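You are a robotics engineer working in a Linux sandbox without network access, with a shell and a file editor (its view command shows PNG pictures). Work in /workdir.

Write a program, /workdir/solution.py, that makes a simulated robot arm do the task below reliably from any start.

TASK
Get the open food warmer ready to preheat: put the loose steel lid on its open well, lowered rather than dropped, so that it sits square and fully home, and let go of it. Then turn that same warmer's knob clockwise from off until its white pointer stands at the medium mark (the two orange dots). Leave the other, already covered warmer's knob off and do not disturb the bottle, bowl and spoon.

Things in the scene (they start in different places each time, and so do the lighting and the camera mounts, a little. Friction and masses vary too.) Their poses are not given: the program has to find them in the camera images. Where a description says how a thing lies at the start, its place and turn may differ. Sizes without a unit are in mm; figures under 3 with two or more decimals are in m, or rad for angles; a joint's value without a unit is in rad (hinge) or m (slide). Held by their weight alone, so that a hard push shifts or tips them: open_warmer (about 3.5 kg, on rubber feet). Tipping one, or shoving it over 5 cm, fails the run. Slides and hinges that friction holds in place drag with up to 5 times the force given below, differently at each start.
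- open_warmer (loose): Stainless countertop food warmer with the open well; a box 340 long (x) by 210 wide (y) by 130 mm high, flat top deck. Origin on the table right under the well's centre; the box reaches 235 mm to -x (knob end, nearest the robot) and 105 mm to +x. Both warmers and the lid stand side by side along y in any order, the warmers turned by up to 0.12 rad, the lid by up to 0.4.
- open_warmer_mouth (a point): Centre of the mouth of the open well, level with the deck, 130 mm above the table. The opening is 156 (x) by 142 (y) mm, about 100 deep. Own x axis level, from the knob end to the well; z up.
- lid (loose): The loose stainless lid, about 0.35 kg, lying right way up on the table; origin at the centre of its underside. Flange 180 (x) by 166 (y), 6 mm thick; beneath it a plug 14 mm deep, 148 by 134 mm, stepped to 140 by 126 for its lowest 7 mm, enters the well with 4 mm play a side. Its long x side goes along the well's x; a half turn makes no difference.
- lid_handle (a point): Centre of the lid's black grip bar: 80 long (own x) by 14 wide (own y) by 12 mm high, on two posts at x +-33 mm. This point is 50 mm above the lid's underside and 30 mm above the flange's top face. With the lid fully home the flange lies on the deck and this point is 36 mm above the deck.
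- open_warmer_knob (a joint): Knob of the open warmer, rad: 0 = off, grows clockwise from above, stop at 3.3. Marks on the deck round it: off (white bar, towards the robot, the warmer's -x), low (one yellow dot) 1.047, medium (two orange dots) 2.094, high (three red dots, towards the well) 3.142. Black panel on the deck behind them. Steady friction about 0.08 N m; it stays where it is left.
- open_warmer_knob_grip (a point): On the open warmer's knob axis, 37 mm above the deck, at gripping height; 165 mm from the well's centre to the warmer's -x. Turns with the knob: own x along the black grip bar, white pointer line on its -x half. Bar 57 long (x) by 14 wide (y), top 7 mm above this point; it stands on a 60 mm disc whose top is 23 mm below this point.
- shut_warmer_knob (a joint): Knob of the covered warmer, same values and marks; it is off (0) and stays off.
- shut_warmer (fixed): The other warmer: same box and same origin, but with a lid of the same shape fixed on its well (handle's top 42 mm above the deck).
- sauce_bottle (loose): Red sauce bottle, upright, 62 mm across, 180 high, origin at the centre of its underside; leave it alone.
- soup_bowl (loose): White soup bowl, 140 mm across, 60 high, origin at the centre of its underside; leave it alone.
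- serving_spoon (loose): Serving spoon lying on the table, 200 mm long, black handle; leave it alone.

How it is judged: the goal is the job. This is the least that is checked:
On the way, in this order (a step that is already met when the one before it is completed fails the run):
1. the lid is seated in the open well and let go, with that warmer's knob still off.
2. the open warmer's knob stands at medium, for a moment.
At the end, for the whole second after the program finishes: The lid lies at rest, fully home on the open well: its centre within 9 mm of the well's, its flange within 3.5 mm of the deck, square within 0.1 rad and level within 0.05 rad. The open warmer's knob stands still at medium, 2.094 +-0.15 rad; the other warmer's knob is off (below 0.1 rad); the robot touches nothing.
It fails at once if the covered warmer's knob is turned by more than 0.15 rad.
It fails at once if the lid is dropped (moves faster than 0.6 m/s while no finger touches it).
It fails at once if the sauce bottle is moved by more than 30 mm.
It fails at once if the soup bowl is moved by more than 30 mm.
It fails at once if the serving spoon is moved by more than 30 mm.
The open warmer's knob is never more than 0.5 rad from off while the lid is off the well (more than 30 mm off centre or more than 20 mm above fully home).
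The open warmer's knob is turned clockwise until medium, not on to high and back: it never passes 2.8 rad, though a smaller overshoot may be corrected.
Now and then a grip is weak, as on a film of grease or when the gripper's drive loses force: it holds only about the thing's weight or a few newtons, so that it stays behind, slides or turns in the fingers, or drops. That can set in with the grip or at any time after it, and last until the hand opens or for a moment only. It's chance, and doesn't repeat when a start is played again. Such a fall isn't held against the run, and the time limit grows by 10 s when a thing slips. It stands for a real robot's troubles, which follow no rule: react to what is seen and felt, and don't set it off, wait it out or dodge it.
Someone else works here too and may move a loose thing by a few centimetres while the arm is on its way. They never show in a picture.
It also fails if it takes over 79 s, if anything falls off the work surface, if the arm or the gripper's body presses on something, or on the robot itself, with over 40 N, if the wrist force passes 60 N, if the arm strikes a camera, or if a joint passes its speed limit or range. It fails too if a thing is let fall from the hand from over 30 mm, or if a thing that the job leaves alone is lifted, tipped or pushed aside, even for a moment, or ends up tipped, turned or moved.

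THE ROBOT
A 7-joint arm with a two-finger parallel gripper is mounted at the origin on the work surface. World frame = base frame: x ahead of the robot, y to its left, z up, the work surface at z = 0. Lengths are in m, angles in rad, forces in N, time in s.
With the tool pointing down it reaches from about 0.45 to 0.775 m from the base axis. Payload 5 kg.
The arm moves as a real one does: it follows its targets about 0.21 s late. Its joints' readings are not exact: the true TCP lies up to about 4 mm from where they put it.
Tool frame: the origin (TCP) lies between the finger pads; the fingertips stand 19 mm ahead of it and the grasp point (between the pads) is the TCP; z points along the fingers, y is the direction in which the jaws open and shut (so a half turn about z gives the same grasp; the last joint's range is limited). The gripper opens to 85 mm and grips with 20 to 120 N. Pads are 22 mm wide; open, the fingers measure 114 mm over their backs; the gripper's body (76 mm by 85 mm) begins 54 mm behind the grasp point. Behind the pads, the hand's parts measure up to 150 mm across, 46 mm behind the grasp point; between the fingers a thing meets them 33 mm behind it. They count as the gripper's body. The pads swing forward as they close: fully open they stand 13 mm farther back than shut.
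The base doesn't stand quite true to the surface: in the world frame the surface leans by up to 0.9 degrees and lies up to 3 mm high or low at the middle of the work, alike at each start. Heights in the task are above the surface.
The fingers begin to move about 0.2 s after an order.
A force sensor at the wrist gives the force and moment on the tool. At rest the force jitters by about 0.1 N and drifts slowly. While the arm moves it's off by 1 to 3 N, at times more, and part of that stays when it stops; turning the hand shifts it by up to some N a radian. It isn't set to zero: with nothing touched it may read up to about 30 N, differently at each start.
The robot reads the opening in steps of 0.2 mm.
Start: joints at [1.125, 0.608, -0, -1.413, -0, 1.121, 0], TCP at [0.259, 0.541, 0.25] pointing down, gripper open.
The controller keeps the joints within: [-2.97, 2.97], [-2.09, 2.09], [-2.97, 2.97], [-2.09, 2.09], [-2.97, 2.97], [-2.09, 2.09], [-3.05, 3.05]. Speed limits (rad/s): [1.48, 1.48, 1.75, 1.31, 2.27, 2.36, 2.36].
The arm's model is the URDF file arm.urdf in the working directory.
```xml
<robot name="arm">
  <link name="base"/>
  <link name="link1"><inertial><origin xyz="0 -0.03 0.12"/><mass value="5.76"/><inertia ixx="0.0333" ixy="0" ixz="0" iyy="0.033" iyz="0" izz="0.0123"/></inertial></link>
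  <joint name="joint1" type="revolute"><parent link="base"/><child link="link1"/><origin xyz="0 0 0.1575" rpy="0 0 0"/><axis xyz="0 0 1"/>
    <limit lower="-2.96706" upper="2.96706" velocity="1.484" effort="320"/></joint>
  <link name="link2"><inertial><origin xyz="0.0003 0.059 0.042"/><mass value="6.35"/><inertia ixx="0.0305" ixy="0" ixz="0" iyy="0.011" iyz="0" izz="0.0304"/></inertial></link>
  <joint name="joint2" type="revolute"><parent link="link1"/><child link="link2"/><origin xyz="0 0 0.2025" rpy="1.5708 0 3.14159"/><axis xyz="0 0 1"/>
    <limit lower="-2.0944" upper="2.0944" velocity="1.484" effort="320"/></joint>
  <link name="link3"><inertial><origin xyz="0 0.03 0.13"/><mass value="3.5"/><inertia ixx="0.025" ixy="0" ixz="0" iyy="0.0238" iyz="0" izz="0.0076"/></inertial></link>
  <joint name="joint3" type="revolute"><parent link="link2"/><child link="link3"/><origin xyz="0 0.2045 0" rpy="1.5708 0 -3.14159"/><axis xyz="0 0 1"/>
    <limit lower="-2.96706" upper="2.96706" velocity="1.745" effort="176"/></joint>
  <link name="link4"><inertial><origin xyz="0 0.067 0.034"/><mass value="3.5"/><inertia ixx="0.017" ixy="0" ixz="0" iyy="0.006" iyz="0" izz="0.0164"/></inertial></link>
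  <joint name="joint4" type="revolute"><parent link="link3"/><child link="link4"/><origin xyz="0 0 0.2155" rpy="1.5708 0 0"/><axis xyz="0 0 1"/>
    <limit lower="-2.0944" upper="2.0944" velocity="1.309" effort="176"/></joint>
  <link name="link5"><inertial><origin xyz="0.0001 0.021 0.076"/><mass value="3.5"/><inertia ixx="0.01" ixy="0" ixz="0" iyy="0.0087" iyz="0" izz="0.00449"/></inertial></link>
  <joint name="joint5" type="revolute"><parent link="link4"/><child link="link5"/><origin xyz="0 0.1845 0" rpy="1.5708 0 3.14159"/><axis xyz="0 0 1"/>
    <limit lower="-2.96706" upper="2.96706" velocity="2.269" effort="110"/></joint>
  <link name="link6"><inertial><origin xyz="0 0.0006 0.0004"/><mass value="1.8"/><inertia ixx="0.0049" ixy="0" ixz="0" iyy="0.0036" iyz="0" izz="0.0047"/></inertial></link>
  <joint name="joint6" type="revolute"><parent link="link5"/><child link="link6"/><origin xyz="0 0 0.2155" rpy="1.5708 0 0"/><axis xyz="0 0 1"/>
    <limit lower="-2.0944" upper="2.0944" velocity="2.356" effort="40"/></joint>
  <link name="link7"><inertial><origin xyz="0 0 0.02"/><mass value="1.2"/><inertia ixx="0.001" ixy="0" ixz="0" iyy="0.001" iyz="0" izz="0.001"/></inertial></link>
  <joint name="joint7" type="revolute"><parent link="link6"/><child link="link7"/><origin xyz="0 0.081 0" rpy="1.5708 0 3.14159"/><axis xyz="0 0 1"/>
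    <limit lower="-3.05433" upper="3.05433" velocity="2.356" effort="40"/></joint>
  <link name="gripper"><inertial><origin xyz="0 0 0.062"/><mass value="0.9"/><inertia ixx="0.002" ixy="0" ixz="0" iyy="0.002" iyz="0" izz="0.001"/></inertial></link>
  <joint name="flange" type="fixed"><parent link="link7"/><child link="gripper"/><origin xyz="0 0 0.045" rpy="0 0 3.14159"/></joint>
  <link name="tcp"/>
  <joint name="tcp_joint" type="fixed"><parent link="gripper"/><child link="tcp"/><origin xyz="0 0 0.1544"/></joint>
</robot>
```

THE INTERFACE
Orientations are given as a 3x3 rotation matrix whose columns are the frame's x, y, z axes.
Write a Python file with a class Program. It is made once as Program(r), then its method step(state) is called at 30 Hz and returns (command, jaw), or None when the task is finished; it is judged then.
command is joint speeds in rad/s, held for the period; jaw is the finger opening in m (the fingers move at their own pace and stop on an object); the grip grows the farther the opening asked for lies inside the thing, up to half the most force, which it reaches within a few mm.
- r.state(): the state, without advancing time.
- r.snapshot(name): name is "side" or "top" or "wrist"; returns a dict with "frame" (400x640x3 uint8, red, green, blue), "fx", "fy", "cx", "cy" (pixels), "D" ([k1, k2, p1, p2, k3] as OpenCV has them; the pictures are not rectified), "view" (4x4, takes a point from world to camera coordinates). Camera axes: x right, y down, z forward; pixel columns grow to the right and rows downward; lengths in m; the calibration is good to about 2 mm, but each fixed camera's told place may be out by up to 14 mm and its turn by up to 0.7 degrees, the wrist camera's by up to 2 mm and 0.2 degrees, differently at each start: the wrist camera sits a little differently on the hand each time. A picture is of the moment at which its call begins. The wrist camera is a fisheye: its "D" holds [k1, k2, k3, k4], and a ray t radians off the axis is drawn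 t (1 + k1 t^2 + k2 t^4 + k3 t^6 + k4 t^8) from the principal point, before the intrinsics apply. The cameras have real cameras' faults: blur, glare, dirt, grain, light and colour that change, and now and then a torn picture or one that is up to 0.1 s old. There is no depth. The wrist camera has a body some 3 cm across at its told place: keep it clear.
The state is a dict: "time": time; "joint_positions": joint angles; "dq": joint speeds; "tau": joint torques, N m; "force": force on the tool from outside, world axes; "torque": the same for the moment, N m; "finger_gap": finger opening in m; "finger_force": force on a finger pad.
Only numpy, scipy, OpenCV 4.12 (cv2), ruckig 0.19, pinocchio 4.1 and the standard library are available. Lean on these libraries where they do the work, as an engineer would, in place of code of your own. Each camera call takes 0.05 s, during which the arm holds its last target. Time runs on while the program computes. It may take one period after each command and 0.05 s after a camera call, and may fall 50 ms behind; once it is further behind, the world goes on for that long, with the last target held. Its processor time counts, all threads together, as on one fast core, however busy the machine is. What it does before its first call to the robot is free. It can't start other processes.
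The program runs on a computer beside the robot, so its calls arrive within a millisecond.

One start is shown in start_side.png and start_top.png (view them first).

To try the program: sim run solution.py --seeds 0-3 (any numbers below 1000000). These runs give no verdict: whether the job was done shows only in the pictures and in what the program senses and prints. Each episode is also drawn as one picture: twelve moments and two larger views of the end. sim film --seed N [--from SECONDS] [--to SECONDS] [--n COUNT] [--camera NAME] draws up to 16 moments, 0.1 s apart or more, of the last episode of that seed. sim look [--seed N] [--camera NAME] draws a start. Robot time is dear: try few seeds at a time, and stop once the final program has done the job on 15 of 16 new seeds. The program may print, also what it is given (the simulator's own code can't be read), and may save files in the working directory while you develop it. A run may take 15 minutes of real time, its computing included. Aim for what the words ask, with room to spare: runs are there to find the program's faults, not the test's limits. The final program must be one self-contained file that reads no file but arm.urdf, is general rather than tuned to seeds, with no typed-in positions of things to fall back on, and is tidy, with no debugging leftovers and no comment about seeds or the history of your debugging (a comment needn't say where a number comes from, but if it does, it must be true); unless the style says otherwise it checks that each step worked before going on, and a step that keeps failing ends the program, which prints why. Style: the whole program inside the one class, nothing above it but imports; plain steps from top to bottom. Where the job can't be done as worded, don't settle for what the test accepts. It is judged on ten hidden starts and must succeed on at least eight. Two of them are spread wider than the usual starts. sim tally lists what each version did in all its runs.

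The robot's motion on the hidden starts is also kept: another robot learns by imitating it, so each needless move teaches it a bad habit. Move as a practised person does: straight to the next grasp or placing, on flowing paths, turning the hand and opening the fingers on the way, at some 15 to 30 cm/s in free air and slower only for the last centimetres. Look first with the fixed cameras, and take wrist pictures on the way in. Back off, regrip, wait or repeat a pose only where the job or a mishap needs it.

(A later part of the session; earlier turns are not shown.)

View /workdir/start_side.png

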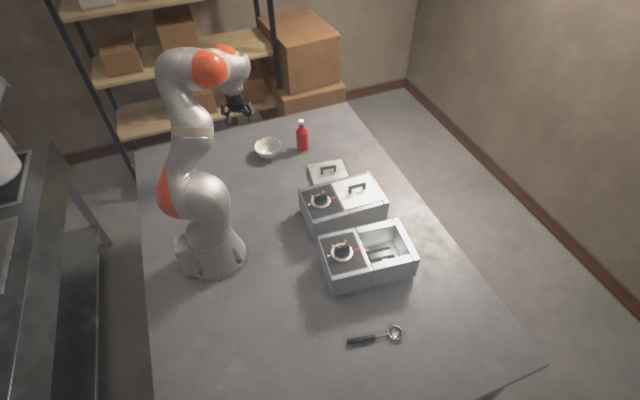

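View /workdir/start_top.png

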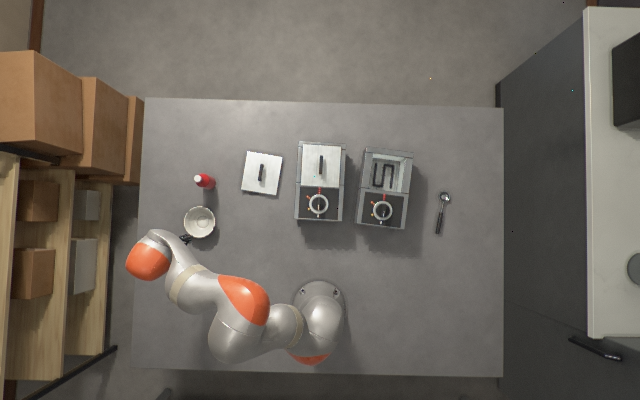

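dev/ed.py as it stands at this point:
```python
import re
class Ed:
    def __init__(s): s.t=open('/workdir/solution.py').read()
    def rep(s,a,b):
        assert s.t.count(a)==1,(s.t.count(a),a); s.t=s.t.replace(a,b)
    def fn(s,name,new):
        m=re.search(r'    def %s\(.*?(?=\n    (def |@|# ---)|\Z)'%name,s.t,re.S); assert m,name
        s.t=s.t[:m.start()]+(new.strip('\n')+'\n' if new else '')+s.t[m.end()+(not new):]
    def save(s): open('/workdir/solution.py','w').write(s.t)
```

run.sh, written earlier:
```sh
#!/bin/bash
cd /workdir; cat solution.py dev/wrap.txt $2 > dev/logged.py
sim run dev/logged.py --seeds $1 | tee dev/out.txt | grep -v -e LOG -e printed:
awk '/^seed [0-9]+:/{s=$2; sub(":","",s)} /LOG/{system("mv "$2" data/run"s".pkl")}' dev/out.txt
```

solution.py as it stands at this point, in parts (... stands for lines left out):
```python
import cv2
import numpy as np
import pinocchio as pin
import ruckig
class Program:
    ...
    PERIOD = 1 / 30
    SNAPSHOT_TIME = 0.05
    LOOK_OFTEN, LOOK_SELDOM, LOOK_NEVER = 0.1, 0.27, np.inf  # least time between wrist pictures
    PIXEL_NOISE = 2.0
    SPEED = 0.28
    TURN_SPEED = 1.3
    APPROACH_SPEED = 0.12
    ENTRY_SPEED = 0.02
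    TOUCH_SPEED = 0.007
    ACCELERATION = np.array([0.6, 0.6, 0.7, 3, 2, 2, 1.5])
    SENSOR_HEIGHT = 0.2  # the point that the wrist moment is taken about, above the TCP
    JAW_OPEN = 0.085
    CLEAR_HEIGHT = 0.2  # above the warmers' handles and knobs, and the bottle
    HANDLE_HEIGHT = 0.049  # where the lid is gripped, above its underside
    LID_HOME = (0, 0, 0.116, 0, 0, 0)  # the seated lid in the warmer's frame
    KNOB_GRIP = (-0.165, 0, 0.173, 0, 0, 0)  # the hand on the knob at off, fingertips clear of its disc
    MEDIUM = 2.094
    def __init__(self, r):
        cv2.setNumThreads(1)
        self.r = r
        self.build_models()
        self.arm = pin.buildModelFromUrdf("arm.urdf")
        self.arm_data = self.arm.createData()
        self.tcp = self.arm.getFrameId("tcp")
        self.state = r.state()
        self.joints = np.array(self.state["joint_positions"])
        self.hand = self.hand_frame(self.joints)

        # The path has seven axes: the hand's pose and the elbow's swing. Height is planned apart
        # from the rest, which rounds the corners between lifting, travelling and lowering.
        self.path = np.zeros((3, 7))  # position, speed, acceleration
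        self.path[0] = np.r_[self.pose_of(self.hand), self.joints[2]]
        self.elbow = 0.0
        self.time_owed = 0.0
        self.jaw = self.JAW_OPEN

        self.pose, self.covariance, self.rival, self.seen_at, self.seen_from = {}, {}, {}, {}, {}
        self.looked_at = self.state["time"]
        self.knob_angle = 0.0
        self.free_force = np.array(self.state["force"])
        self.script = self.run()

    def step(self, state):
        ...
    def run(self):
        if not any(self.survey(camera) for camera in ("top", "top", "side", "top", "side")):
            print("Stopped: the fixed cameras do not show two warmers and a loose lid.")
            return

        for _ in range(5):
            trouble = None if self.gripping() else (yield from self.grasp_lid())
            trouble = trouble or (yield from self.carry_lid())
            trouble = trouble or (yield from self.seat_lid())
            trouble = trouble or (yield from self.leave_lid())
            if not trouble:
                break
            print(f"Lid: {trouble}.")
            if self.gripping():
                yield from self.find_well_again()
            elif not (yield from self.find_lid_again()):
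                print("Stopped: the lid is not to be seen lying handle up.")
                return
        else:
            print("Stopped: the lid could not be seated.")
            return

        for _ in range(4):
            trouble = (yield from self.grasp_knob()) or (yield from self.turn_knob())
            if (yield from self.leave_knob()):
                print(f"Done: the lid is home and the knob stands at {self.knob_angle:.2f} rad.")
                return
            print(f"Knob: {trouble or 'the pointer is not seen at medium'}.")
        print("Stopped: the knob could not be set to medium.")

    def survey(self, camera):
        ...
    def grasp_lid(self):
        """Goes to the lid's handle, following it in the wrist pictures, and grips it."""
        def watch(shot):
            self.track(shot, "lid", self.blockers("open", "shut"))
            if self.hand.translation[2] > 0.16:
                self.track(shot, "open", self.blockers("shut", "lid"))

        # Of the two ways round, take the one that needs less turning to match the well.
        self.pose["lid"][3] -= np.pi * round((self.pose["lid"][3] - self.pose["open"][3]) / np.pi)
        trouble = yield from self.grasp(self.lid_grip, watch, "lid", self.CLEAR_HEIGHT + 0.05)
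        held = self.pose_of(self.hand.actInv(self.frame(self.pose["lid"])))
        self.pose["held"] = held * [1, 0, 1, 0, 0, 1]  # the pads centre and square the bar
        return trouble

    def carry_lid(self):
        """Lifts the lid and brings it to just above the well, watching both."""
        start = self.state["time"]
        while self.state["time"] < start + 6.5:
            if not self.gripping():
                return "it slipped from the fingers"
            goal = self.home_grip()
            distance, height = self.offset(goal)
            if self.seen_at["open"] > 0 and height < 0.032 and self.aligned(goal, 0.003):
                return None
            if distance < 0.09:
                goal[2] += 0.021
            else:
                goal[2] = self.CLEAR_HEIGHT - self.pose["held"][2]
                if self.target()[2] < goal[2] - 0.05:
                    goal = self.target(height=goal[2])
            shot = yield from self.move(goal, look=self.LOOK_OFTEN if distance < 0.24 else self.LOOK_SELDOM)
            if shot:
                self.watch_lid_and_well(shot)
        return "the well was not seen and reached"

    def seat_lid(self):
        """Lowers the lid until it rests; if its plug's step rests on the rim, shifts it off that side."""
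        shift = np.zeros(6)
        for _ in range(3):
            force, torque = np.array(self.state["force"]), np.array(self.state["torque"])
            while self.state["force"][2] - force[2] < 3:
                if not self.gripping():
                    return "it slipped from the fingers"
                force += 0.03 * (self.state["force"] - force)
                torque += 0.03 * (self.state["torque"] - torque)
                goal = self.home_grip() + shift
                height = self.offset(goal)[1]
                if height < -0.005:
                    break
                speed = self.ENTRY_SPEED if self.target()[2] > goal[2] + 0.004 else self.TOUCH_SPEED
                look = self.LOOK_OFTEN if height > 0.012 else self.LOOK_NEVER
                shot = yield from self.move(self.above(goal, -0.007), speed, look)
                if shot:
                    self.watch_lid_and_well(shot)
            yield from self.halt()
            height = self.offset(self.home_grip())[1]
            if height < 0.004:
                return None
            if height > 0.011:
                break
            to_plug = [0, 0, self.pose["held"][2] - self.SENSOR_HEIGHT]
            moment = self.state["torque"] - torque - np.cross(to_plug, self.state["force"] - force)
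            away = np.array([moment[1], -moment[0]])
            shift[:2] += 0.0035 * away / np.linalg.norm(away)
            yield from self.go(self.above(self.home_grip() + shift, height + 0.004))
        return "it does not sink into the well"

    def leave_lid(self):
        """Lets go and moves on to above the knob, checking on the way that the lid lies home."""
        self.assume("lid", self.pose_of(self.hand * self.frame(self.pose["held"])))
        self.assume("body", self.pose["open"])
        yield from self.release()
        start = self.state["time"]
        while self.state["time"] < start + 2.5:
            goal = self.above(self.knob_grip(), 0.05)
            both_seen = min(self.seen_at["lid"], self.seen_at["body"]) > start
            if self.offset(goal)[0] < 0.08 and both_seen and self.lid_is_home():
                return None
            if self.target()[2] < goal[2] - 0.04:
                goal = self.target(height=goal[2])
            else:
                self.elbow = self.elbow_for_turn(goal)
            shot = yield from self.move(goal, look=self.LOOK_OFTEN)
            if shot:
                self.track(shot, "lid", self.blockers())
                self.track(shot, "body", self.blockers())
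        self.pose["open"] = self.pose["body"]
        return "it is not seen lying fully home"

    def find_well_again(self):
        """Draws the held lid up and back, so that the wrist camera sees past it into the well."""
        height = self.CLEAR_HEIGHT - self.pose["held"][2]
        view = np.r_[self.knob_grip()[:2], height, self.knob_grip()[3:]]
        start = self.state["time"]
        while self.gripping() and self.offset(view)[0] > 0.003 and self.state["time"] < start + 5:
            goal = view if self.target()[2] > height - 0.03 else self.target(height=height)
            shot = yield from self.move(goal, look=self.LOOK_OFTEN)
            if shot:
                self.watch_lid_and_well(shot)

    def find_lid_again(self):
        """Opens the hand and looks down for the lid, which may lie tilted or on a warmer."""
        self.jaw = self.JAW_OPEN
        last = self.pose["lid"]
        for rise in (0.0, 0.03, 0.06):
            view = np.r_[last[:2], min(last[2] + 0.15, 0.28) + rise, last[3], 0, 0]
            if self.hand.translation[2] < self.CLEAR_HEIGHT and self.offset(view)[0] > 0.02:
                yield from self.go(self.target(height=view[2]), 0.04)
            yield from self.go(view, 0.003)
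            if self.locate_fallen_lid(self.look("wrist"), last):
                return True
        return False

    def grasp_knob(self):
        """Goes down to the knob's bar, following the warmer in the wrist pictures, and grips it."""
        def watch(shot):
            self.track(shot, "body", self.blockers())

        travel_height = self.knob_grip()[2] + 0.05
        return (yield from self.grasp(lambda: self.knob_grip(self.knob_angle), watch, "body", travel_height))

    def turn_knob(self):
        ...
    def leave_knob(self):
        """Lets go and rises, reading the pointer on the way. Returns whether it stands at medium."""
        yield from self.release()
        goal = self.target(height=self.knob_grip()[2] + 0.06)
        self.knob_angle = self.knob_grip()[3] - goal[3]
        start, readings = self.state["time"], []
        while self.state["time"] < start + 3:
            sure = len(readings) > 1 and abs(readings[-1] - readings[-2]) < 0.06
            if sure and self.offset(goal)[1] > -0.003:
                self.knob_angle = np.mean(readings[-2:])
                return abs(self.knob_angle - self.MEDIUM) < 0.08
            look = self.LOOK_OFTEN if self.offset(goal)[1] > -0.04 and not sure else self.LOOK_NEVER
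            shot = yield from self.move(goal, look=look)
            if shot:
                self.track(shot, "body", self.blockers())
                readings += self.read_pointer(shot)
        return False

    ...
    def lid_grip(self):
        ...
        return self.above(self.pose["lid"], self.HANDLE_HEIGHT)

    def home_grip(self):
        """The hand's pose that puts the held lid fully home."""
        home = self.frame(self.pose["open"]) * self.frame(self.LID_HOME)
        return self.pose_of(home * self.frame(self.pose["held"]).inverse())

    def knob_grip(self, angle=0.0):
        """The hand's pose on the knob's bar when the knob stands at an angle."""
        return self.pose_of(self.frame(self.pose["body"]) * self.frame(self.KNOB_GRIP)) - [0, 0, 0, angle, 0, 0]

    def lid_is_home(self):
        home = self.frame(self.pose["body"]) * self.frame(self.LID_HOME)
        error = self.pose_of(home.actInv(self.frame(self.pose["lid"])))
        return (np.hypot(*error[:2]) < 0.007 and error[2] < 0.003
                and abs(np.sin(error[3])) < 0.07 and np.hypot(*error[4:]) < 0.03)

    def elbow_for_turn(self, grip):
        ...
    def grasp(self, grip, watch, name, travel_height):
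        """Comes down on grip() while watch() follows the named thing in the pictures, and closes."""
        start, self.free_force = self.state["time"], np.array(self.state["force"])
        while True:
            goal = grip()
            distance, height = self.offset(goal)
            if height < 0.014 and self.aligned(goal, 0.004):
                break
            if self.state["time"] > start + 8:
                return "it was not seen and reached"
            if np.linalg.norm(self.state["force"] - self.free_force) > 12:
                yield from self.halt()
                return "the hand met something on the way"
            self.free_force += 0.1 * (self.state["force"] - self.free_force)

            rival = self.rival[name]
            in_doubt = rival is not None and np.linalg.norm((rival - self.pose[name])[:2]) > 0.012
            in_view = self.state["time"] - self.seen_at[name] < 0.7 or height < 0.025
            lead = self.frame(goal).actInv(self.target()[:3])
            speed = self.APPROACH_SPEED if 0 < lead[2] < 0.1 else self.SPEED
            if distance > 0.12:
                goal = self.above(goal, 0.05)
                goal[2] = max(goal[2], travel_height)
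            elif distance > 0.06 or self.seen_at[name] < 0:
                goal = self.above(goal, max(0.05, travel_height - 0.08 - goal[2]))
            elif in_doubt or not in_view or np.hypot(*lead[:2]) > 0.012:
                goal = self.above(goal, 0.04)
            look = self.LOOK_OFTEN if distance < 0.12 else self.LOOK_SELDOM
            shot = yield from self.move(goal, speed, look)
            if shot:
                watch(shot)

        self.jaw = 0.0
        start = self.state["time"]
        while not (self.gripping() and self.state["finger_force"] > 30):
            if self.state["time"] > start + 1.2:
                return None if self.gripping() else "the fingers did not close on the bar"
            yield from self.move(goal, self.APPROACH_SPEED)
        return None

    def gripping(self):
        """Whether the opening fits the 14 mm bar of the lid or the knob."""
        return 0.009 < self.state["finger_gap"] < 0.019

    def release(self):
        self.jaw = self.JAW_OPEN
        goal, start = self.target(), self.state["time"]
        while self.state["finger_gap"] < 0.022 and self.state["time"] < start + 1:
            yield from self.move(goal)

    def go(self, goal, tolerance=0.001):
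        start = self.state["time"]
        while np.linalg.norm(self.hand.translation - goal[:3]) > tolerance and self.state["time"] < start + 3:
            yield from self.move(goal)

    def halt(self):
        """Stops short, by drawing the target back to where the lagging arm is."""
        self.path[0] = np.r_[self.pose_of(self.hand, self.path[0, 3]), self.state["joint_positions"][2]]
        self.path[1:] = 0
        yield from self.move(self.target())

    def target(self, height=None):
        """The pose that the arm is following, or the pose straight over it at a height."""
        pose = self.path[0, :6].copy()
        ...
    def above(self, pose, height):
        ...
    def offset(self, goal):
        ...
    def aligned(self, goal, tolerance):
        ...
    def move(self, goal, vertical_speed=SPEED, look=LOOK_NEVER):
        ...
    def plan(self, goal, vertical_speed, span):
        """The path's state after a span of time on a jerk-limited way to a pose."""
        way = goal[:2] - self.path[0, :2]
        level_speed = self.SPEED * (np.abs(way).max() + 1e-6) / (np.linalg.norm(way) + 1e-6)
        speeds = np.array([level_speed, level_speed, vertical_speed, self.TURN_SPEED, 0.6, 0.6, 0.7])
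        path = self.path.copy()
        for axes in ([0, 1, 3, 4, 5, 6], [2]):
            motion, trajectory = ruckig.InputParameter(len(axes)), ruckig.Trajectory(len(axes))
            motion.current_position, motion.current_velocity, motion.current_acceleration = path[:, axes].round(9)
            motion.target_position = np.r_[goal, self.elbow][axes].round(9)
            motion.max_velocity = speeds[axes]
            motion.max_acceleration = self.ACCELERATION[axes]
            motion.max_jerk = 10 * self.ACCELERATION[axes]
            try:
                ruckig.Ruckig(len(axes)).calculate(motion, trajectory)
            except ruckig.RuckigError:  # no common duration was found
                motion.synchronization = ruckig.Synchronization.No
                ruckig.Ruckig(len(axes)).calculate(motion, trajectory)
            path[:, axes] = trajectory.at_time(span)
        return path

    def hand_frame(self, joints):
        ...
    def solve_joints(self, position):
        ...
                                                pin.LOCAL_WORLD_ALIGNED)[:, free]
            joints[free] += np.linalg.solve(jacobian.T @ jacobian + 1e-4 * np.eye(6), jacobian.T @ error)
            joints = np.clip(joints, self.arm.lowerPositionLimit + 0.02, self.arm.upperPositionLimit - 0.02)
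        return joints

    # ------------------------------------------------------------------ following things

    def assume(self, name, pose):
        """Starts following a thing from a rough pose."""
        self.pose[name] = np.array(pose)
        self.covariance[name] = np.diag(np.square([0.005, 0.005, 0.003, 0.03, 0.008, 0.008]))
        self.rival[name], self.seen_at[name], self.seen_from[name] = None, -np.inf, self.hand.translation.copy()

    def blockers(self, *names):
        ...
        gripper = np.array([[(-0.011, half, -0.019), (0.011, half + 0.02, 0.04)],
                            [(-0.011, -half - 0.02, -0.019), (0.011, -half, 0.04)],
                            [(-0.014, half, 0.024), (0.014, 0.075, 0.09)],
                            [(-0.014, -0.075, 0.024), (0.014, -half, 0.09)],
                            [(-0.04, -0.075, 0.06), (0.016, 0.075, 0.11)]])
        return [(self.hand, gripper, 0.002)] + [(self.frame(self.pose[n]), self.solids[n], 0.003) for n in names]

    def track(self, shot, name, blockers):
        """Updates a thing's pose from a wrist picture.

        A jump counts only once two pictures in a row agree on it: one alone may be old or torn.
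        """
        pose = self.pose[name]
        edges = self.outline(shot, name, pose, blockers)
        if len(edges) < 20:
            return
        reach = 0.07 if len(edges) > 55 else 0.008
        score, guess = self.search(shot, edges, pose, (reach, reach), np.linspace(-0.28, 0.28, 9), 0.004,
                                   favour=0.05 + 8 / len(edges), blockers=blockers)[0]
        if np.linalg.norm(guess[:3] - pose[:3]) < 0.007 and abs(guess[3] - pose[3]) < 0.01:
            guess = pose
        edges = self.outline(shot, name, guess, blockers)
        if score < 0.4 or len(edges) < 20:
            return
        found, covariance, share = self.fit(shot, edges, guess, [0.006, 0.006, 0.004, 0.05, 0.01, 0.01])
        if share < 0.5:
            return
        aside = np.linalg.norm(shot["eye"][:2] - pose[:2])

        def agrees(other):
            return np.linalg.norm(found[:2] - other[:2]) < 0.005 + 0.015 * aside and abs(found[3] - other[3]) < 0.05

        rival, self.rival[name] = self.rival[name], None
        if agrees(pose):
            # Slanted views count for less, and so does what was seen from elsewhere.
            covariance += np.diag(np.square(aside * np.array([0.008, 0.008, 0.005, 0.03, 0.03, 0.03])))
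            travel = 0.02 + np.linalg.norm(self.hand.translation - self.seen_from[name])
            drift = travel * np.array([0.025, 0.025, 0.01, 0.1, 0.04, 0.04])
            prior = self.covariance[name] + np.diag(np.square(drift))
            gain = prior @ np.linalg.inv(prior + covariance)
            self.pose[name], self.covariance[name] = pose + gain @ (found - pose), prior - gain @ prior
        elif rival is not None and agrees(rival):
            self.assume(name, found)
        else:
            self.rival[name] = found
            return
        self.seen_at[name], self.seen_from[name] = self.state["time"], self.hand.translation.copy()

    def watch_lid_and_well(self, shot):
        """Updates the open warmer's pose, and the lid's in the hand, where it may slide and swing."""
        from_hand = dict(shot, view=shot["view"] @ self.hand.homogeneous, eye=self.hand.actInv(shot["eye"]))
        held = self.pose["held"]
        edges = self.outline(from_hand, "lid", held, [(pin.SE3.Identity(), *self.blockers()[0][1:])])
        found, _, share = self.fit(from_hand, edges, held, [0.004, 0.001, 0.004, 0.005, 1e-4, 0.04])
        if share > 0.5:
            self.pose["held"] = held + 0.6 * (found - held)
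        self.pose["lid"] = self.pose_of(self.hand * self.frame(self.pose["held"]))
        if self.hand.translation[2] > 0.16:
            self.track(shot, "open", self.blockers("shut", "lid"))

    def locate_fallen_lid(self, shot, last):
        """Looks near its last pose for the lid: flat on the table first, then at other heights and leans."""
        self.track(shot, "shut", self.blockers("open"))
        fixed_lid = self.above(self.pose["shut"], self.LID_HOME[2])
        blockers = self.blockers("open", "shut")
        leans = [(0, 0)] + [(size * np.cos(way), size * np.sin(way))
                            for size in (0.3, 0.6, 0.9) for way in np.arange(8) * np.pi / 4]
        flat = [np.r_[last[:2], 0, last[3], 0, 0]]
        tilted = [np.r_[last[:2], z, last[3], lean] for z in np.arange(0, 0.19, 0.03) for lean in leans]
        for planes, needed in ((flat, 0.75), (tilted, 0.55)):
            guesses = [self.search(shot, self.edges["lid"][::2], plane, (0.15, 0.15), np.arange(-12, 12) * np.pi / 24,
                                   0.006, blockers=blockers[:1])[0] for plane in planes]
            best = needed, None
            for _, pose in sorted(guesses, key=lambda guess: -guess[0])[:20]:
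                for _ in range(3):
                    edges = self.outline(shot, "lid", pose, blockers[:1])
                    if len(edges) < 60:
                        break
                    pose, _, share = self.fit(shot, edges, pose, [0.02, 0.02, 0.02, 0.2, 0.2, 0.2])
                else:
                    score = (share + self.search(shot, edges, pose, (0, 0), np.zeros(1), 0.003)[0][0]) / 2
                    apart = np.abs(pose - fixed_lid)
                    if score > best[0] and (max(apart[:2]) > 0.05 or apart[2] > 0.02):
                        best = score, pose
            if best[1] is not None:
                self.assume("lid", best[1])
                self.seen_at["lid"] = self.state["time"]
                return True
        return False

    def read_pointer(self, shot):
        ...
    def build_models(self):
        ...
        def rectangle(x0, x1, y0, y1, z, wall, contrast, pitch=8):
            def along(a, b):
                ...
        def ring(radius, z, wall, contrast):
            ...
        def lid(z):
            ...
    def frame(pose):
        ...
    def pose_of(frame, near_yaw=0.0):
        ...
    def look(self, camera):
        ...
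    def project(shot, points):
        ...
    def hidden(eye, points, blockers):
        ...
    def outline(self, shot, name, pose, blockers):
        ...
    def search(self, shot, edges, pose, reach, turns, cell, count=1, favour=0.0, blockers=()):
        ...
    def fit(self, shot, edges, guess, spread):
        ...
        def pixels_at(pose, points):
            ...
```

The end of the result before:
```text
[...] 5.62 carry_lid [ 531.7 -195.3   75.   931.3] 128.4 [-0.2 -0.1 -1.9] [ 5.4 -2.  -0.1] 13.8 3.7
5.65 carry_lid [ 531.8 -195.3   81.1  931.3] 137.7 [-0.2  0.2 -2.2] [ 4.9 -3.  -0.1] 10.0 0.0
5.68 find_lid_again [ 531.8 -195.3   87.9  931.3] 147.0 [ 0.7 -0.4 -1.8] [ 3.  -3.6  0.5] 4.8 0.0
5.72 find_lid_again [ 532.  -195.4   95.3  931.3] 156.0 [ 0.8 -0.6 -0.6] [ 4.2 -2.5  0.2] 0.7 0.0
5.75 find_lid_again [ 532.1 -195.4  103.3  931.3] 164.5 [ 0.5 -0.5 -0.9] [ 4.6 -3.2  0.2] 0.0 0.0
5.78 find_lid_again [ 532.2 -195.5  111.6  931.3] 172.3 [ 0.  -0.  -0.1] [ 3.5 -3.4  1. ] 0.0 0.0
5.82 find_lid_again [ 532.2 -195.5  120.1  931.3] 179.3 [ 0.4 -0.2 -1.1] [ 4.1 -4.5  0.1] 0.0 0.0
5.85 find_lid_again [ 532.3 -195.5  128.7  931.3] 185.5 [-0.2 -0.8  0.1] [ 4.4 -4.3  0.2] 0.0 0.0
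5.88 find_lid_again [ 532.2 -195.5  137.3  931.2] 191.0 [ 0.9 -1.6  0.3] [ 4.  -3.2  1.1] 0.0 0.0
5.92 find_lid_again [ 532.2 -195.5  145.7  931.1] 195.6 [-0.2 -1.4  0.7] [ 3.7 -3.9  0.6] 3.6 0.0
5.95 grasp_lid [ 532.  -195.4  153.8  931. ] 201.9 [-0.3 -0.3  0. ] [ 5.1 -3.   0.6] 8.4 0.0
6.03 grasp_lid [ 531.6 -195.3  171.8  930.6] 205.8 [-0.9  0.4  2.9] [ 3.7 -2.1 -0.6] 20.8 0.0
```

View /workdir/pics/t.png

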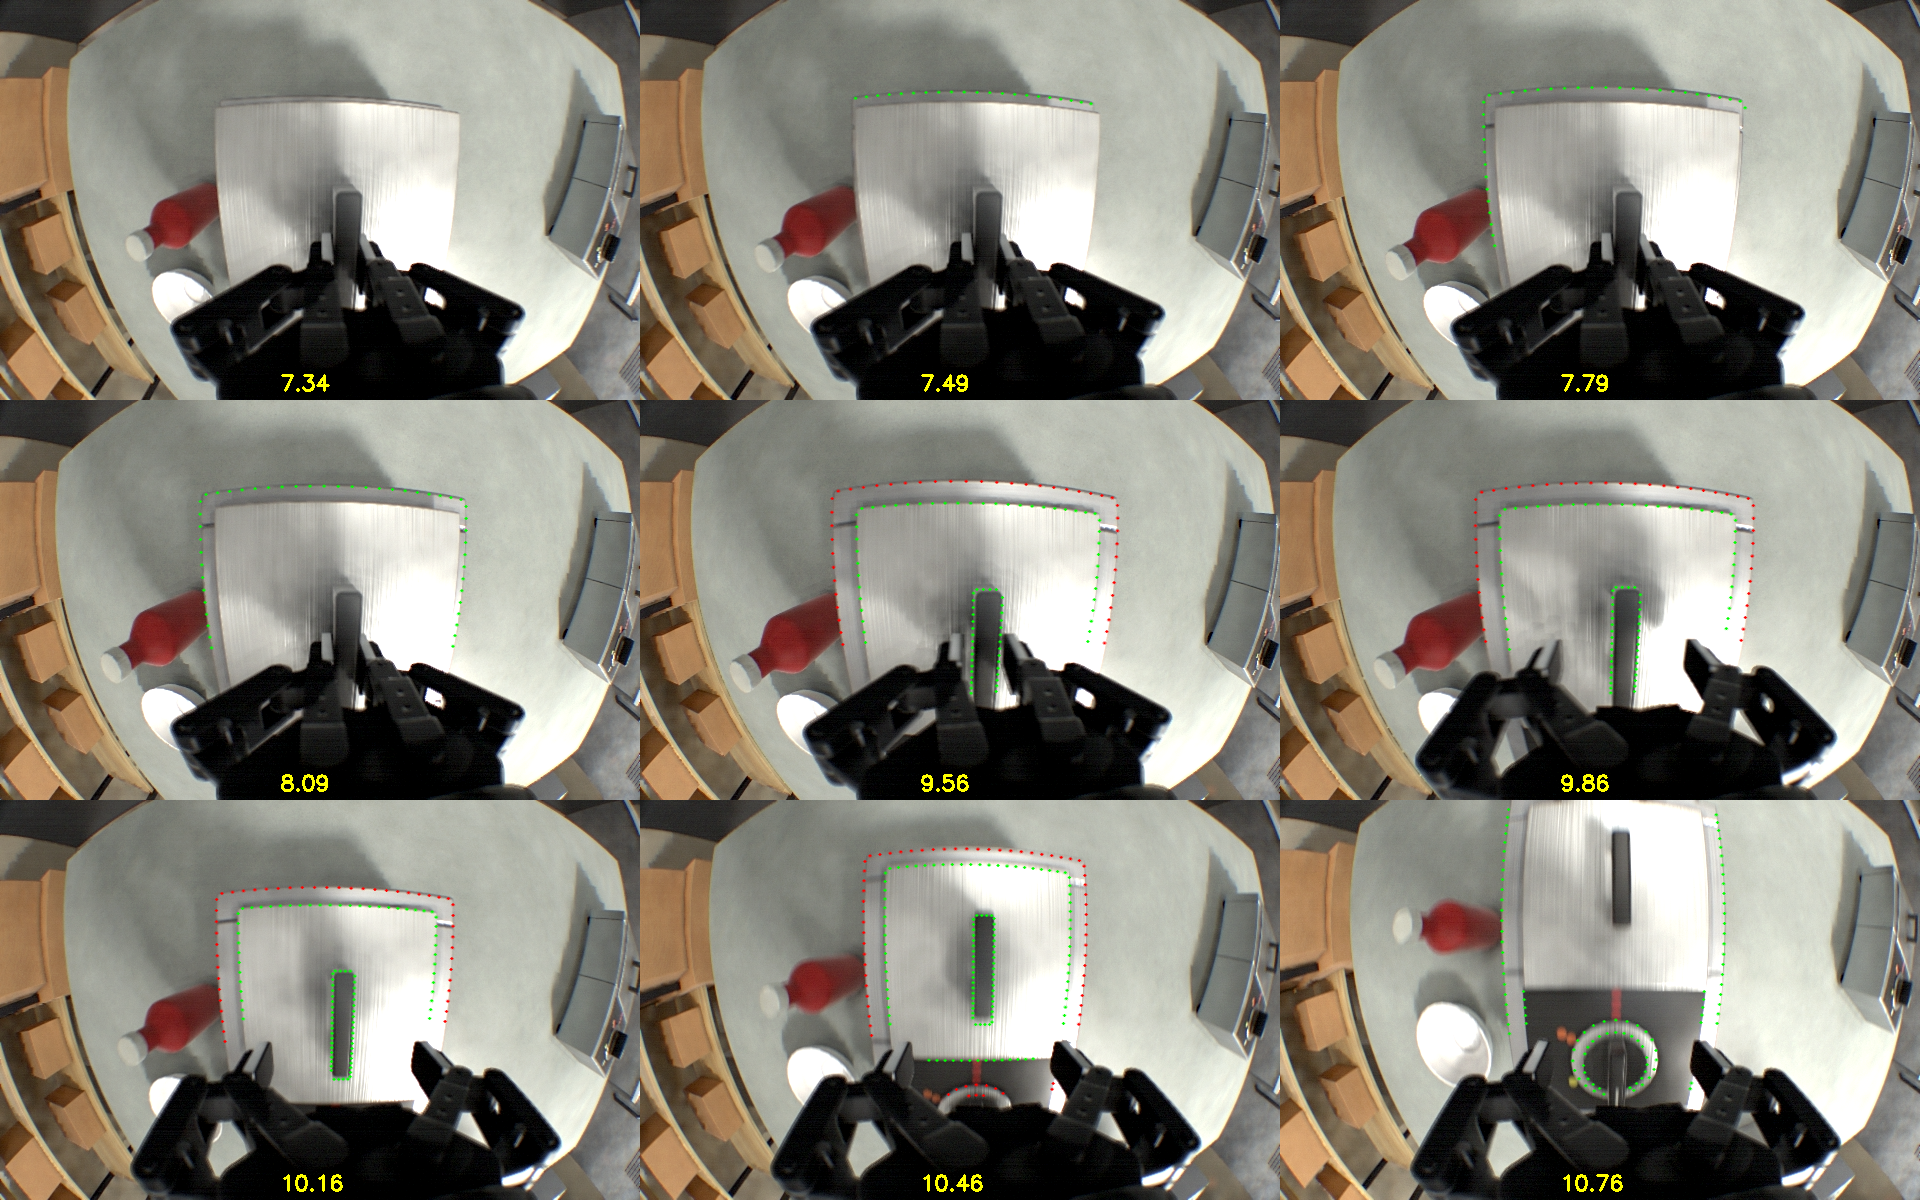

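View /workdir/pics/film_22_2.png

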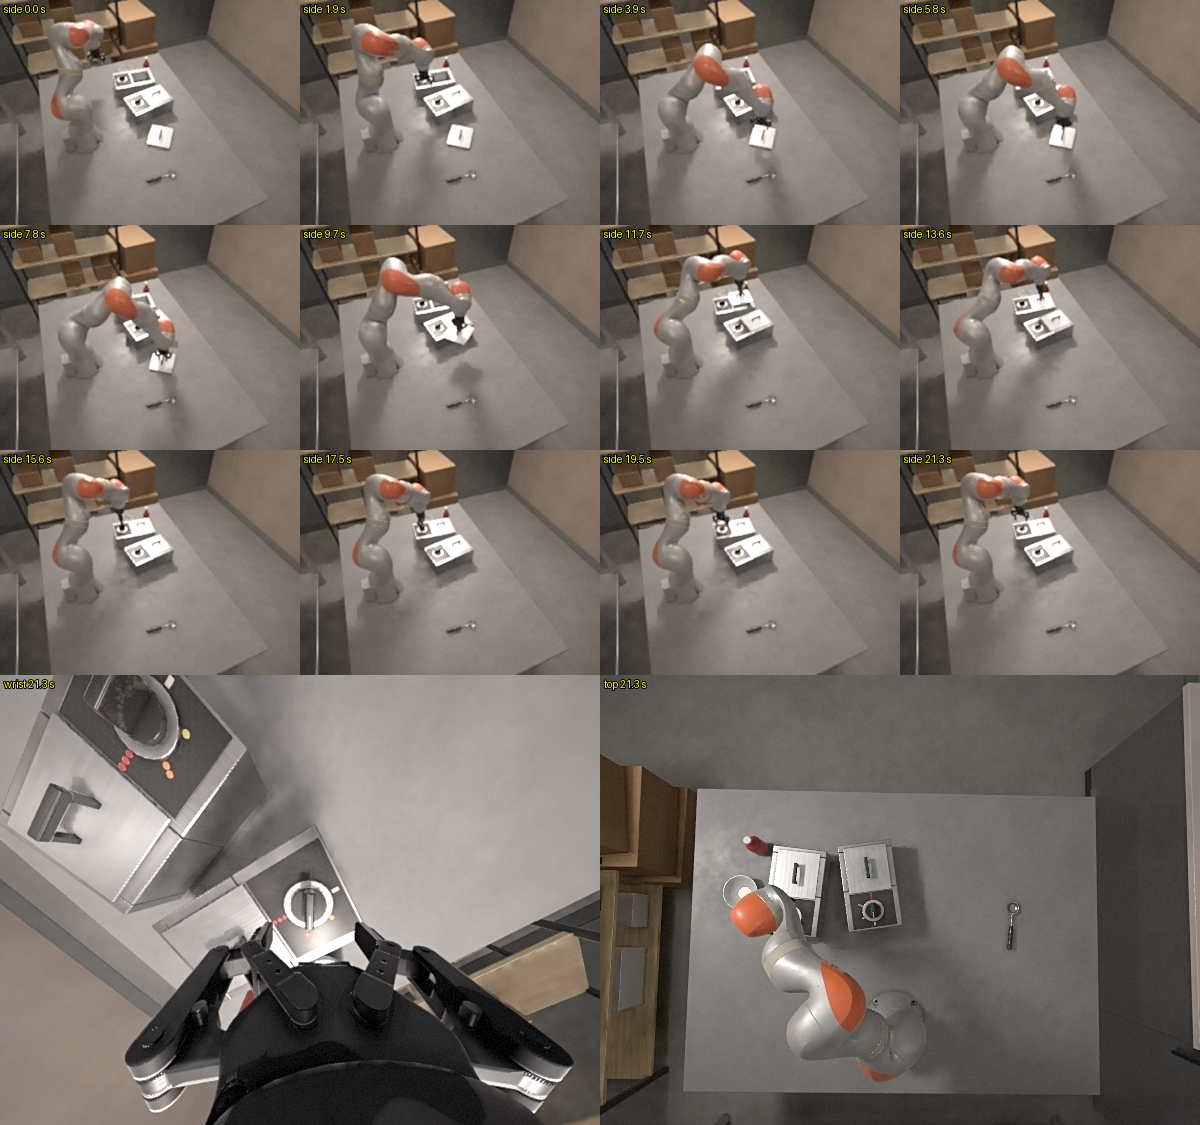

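```bash
cd /workdir; cat > dev/e3.py <<'E'
from ed import Ed
e=Ed()
e.rep('''            trouble = None if self.gripping() else (yield from self.grasp_lid())
            trouble = trouble or (yield from self.carry_lid())
            trouble = trouble or (yield from self.seat_lid())
''','''            trouble = None
            if not self.gripping() and not self.lid_is_home():
                trouble = yield from self.grasp_lid()
            if self.gripping():
                trouble = (yield from self.carry_lid()) or (yield from self.seat_lid())
''')
e.rep('''        # Of the two ways round, take the one that needs less turning to match the well.
        self.pose["lid"][3] -= np.pi * round((self.pose["lid"][3] - self.pose["open"][3]) / np.pi)
''','''        # Of the two ways round, take the one with less turning, above all while the lid is held.
        handy = 0.75 * self.pose["open"][3] + 0.25 * self.target()[3]
        self.pose["lid"][3] -= np.pi * round((self.pose["lid"][3] - handy) / np.pi)
''')
e.fn('carry_lid','''
    def carry_lid(self):
        """Lifts the lid and brings it to just above the well, watching both."""
        start, lifted = self.state["time"], False
        free_height = max(self.CLEAR_HEIGHT, self.target()[2] + 0.04)
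        while self.state["time"] < start + 6.5:
            if not self.gripping():
                return "it slipped from the fingers"
            goal = self.home_grip()
            distance, height = self.offset(goal)
            well_seen = self.seen_at["open"] > start
            if well_seen and height < 0.032 and self.aligned(goal, 0.003):
                return None
            lifted = lifted or self.target()[2] > free_height
            travel_height = max(self.CLEAR_HEIGHT - self.pose["held"][2], free_height + 0.02)
            if not lifted:
                goal = self.target(height=travel_height)
            elif not well_seen and distance < 0.2:
                goal = self.well_view(travel_height)
            elif distance > 0.09:
                goal[2] = travel_height
            else:
                goal = self.above(goal, 0.021)
            shot = yield from self.move(goal, look=self.LOOK_OFTEN if lifted and distance < 0.35 else self.LOOK_SELDOM)
            if shot:
                self.watch_lid_and_well(shot)
        return "the well was not seen and reached"
''')
e.rep('''            if height < 0.004:
                return None''','''            if height < 0.0045:
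                self.assume("lid", self.pose_of(self.hand * self.frame(self.pose["held"])))
                return None''')
e.rep('''        self.assume("lid", self.pose_of(self.hand * self.frame(self.pose["held"])))
        self.assume("body", self.pose["open"])
''','')
e.rep('''        self.pose["open"] = self.pose["body"]\n''','')
e.t=e.t.replace('self.track(shot, "body", self.blockers())','self.track(shot, "open", self.blockers(), "body")').replace('pose["body"]','pose["open"]').replace('seen_at["body"]','seen_at["open"]').replace('watch, "body", travel','watch, "open", travel')
e.rep('''        view = np.r_[self.knob_grip()[:2], height, self.knob_grip()[3:]]
''','''        view = self.well_view(height)
''')
e.rep('''    def knob_grip(self''','''    def well_view(self, height):
        """A pose short of the well, from which the wrist camera sees past the held lid into it."""
        short = self.frame(self.pose["open"]).act(np.array([-0.11, 0.0, 0.0]))
        return np.r_[short[:2], height, self.home_grip()[3:]]

    def knob_grip(self''')
e.rep("Draws the held lid up and back, so that the wrist camera sees past it into the well.","Draws the held lid up and back for a fresh look at the well.")
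e.rep("min(last[2] + 0.15, 0.28) + rise","np.clip(last[2] + 0.15, 0.2, 0.28) + rise")
e.rep("np.hypot(*error[:2]) < 0.007 and error[2] < 0.003","np.hypot(*error[:2]) < 0.009 and error[2] < 0.0033")
e.rep('''            elif in_doubt or not in_view or np.hypot(*lead[:2]) > 0.012:
''','''            elif in_doubt or not in_view or not ready:
''')
e.rep('''            speed = self.APPROACH_SPEED if 0 <''','''            ready = (np.hypot(*lead[:2]) < 0.012 and np.linalg.norm((self.target() - goal)[3:]) < 0.15
                     and self.state["finger_gap"] > 0.06)
            speed = self.APPROACH_SPEED if 0 <''')
e.fn('gripping','''
    def gripping(self):
        """Whether the fingers are shut on something as thick as the 14 mm bar of the lid or the knob."""
        return self.jaw == 0 and 0.009 < self.state["finger_gap"] < 0.019
''')
e.fn('go','''
    def go(self, goal, tolerance=0.001):
        """Moves until both the target and the hand are at a pose."""
        start = self.state["time"]
        while self.state["time"] < start + 3:
            yield from self.move(goal)
            if all(np.linalg.norm(at - goal[:3]) < tolerance for at in (self.hand.translation, self.target()[:3])):
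                return
''')
e.rep("for axes in ([0, 1, 3, 4, 5, 6], [2]):","for axes in ([0, 1], [2], [3, 4, 5], [6]):")
e.rep('''Height is planned apart
        # from the rest, which rounds the corners between lifting, travelling and lowering.''','''Travel, height and turn
        # are planned apart, which rounds the corners between lifting, travelling and lowering.''')
e.rep('''name, blockers):
        """Updates a thing's pose from a wrist picture.
''','''name, blockers, model=None):
        """Updates a thing's pose from a wrist picture; a glimpse of a few edges can only refine it.
''')
e.rep('''        pose = self.pose[name]
        edges = self.outline(shot, name, pose, blockers)
        if len(edges) < 20:
            return
        reach = 0.07 if len(edges) > 55 else 0.008
''','''        pose, model = self.pose[name], model or name
        edges = self.outline(shot, model, pose, blockers)
        glimpse = len(edges) < 55
        if len(edges) < 20 or (glimpse and self.seen_at[name] < 0):
            return
        reach = 0.008 if glimpse else 0.07
''')
e.rep("edges = self.outline(shot, name, guess, blockers)","edges = self.outline(shot, model, guess, blockers)")
e.rep('''            self.assume(name, found)
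''','''            self.assume(name, found, self.seen_at[name])
''')
e.rep('''        self.seen_at[name], self.seen_from[name] = self.state["time"], self.hand.translation.copy()
''','''        self.seen_from[name] = self.hand.translation.copy()
        if not glimpse:
            self.seen_at[name] = self.state["time"]
''')
e.rep("def assume(self, name, pose):","def assume(self, name, pose, seen_at=-np.inf):"); e.rep("= None, -np.inf, self.hand","= None, seen_at, self.hand")
e.rep('''                self.assume("lid", best[1])
                self.seen_at["lid"] = self.state["time"]
''','''                self.assume("lid", best[1], self.state["time"])
''')
e.rep('''        if share > 0.5:
            self.pose["held"]''','''        if abs(found[5]) < 0.03:  # a swing this small cannot be told from none
            found, _, share = self.fit(from_hand, edges, np.r_[found[:5], 0], [0.004, 0.001, 0.004, 0.005, 1e-4, 1e-4])
        if share > 0.5:
            self.pose["held"]''')
e.rep("self.MEDIUM) < 0.08","self.MEDIUM) < 0.09")
e.save()
E
python3 dev/e3.py; sed -i "s/ok=s.seen_at\[name\]==s.state\['time'\]/ok=s.pose[name] is not before/; s/        o=super().track(/        before=s.pose[name]; o=super().track(/" dev/wrap.txt
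cat > dev/drop.txt <<'E'
    dropped=None
    def tamper(s,o):
        if s.phase()=='carry_lid':
            d=s.offset(s.home_grip())[0]
            if not hasattr(s,'d0'): s.d0=d; s.fr=.35+.65*(abs(s.L[0]['force'][0])*7%1)
            if s.dropped is None and d<s.d0*s.fr: s.dropped=s.state['time']; print('DROP',round(s.fr,2))
        if s.dropped and s.state['time']<s.dropped+.2: return o[0],.03
        return o
    def locate_fallen_lid(s,*a):
        t=time.process_time(); o=super().locate_fallen_lid(*a); print('locate',o,s.pose['lid'].round(3),round(time.process_time()-t,1)); return o
E
time dev/run.sh 6,7,8,10 dev/drop.txt
```

```text
seed 6: stopped at 21.23 s: the program stopped with an error, or used up its computing time (21.23 s, 1.5 s of it while the program computed)
  peaks (forces smoothed over 0.04 s; joint_speed as a share of its limit): {'wrist_N': 27.47, 'joint_speed': 0.54}
    Traceback (most recent call last):
      File "/workdir/dev/logged.py", line 758, in step
        pickle.dump((s.L[s.n[0]:],s.S[s.n[1]:],s.T[s.n[2]:]),s.f); s.f.flush(); s.n=(len(s.L),len(s.S),len(s.T))
        ~~~~~~~~~~~^^^^^^^^^^^^^^^^^^^^^^^^^^^^^^^^^^^^^^^^^^^^^^
    OSError: [Errno 27] File too large
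    0.0 grasp_lid; 4.5 carry_lid; DROP 0.37
    Lid: it slipped from the fingers.
    6.8 find_lid_again; locate True [ 0.602 -0.27   0.124 -0.024  0.086  0.052] 2.6
    8.1 grasp_lid; 11.4 carry_lid; 14.3 seat_lid; halt h=5.4 held [  0.    0.5 -47.7  -0.8  -0.   -0. ]; halt h=5.8 held [  0.    0.5 -47.7  -0.8  -0.   -0. ]; halt h=6.7 held [  0.    0.5 -47.7  -0.8  -0.   -0. ]; Lid: it does not sink into the well.
    17.5 find_well_again; 19.1 carry_lid; 21.1 seat_lid; 
seed 7: stopped at 24.73 s: the program stopped with an error, or used up its computing time (24.73 s, 3.63 s of it while the program computed)
  peaks (forces smoothed over 0.04 s; joint_speed as a share of its limit): {'wrist_N': 6.37, 'joint_speed': 0.47}
    Traceback (most recent call last):
      File "/workdir/dev/logged.py", line 758, in step
        pickle.dump((s.L[s.n[0]:],s.S[s.n[1]:],s.T[s.n[2]:]),s.f); s.f.flush(); s.n=(len(s.L),len(s.S),len(s.T))
        ~~~~~~~~~~~^^^^^^^^^^^^^^^^^^^^^^^^^^^^^^^^^^^^^^^^^^^^^^
    OSError: [Errno 27] File too large
    0.0 grasp_lid; 3.7 carry_lid; DROP 0.87
    Lid: it slipped from the fingers.
    5.7 find_lid_again; locate True [ 0.59  -0.004  0.194  0.056 -0.005  0.062] 2.9
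    7.4 grasp_lid; Lid: it was not seen and reached.
    15.4 find_lid_again; locate True [ 0.615 -0.052  0.153  0.071  0.055 -0.194] 2.2
    15.8 grasp_lid; Lid: the fingers did not close on the bar.
    19.4 find_lid_again; locate True [ 0.601 -0.062  0.152  0.08   0.133  0.149] 2.3
    20.4 grasp_lid; Lid: the fingers did not close on the bar.
    23.7 find_lid_again; locate True [ 0.615 -0.07   0.148  0.091 -0.031 -0.155] 1.9
    24.7 grasp_lid; 
seed 8: ran (17.93 s, 0.12 s of it while the program computed)
  peaks (forces smoothed over 0.04 s; joint_speed as a share of its limit): {'wrist_N': 6.71, 'joint_speed': 0.62}; upsets: ['lid was moved 16 mm at 3.4 s']
    0.0 grasp_lid; 4.9 carry_lid; DROP 0.58
    Lid: it slipped from the fingers.
    7.2 find_lid_again; locate True [ 0.593  0.048  0.    -0.002 -0.01   0.027] 0.0
    8.9 grasp_lid; 11.2 carry_lid; 13.8 seat_lid; halt h=3.5 held [ -0.    1.9 -49.6  -1.5  -0.   -0. ]; 15.2 leave_lid; Traceback (most recent call last):
      File "/workdir/dev/logged.py", line 753, in step
        try: o=super().step(st)
               ~~~~~~~~~~~~^^^^
      File "/workdir/dev/logged.py", line 62, in step
        return next(self.script, None)
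      File "/workdir/dev/logged.py", line 77, in run
        trouble = trouble or (yield from self.leave_lid())
                              ^^^^^^^^^^^^^^^^^^^^^^^^^^^
      File "/workdir/dev/logged.py", line 201, in leave_lid
        if self.offset(goal)[0] < 0.08 and both_seen and self.lid_is_home():
                                                         ~~~~~~~~~~~~~~~~^^
      File "/workdir/dev/logged.py", line 784, in lid_is_home
        if o: print('home err',(s.pose_of((s.frame(s.pose["body"])*s.frame(s.LID_HOME)).actInv(s.frame(s.pose["lid"])))*1e3).round(1),end='; ')
                                                   ~~~~~~^^^^^^^^
    KeyError: 'body'
    
    16.6 ; 
seed 10: ran (21.92 s, 2.27 s of it while the program computed)
  peaks (forces smoothed over 0.04 s; joint_speed as a share of its limit): {'wrist_N': 5.23, 'joint_speed': 0.55}
    0.0 grasp_lid; 3.8 carry_lid; DROP 0.57
    Lid: it slipped from the fingers.
    6.3 find_lid_again; locate True [ 0.597 -0.003  0.137 -0.106  0.278 -0.021] 2.1
    8.0 grasp_lid; 11.2 carry_lid; Lid: it slipped from the fingers.
    11.8 find_lid_again; locate True [ 0.593  0.001  0.138 -0.151  0.253 -0.018] 2.3
    12.9 grasp_lid; 15.7 carry_lid; 17.7 seat_lid; halt h=1.9 held [  0.1   2.8 -48.8   0.3   0.    0. ]; 19.2 leave_lid; Traceback (most recent call last):
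      File "/workdir/dev/logged.py", line 753, in step
        try: o=super().step(st)
               ~~~~~~~~~~~~^^^^
      File "/workdir/dev/logged.py", line 62, in step
        return next(self.script, None)
      File "/workdir/dev/logged.py", line 77, in run
        trouble = trouble or (yield from self.leave_lid())
                              ^^^^^^^^^^^^^^^^^^^^^^^^^^^
      File "/workdir/dev/logged.py", line 201, in leave_lid
        if self.offset(goal)[0] < 0.08 and both_seen and self.lid_is_home():
                                                         ~~~~~~~~~~~~~~~~^^
      File "/workdir/dev/logged.py", line 784, in lid_is_home
        if o: print('home err',(s.pose_of((s.frame(s.pose["body"])*s.frame(s.LID_HOME)).actInv(s.frame(s.pose["lid"])))*1e3).round(1),end='; ')
                                                   ~~~~~~^^^^^^^^
    KeyError: 'body'
    
    20.6 ; 
seed 6 drawn, picture: /workdir/pics/film_26_6.png
seed 7 drawn, picture: /workdir/pics/film_26_7.png
seed 8 drawn, picture: /workdir/pics/film_26_8.png
seed 10 drawn, picture: /workdir/pics/film_26_10.png
4 run

real	1m29.613s
user	0m0.058s
sys	0m0.026s
```

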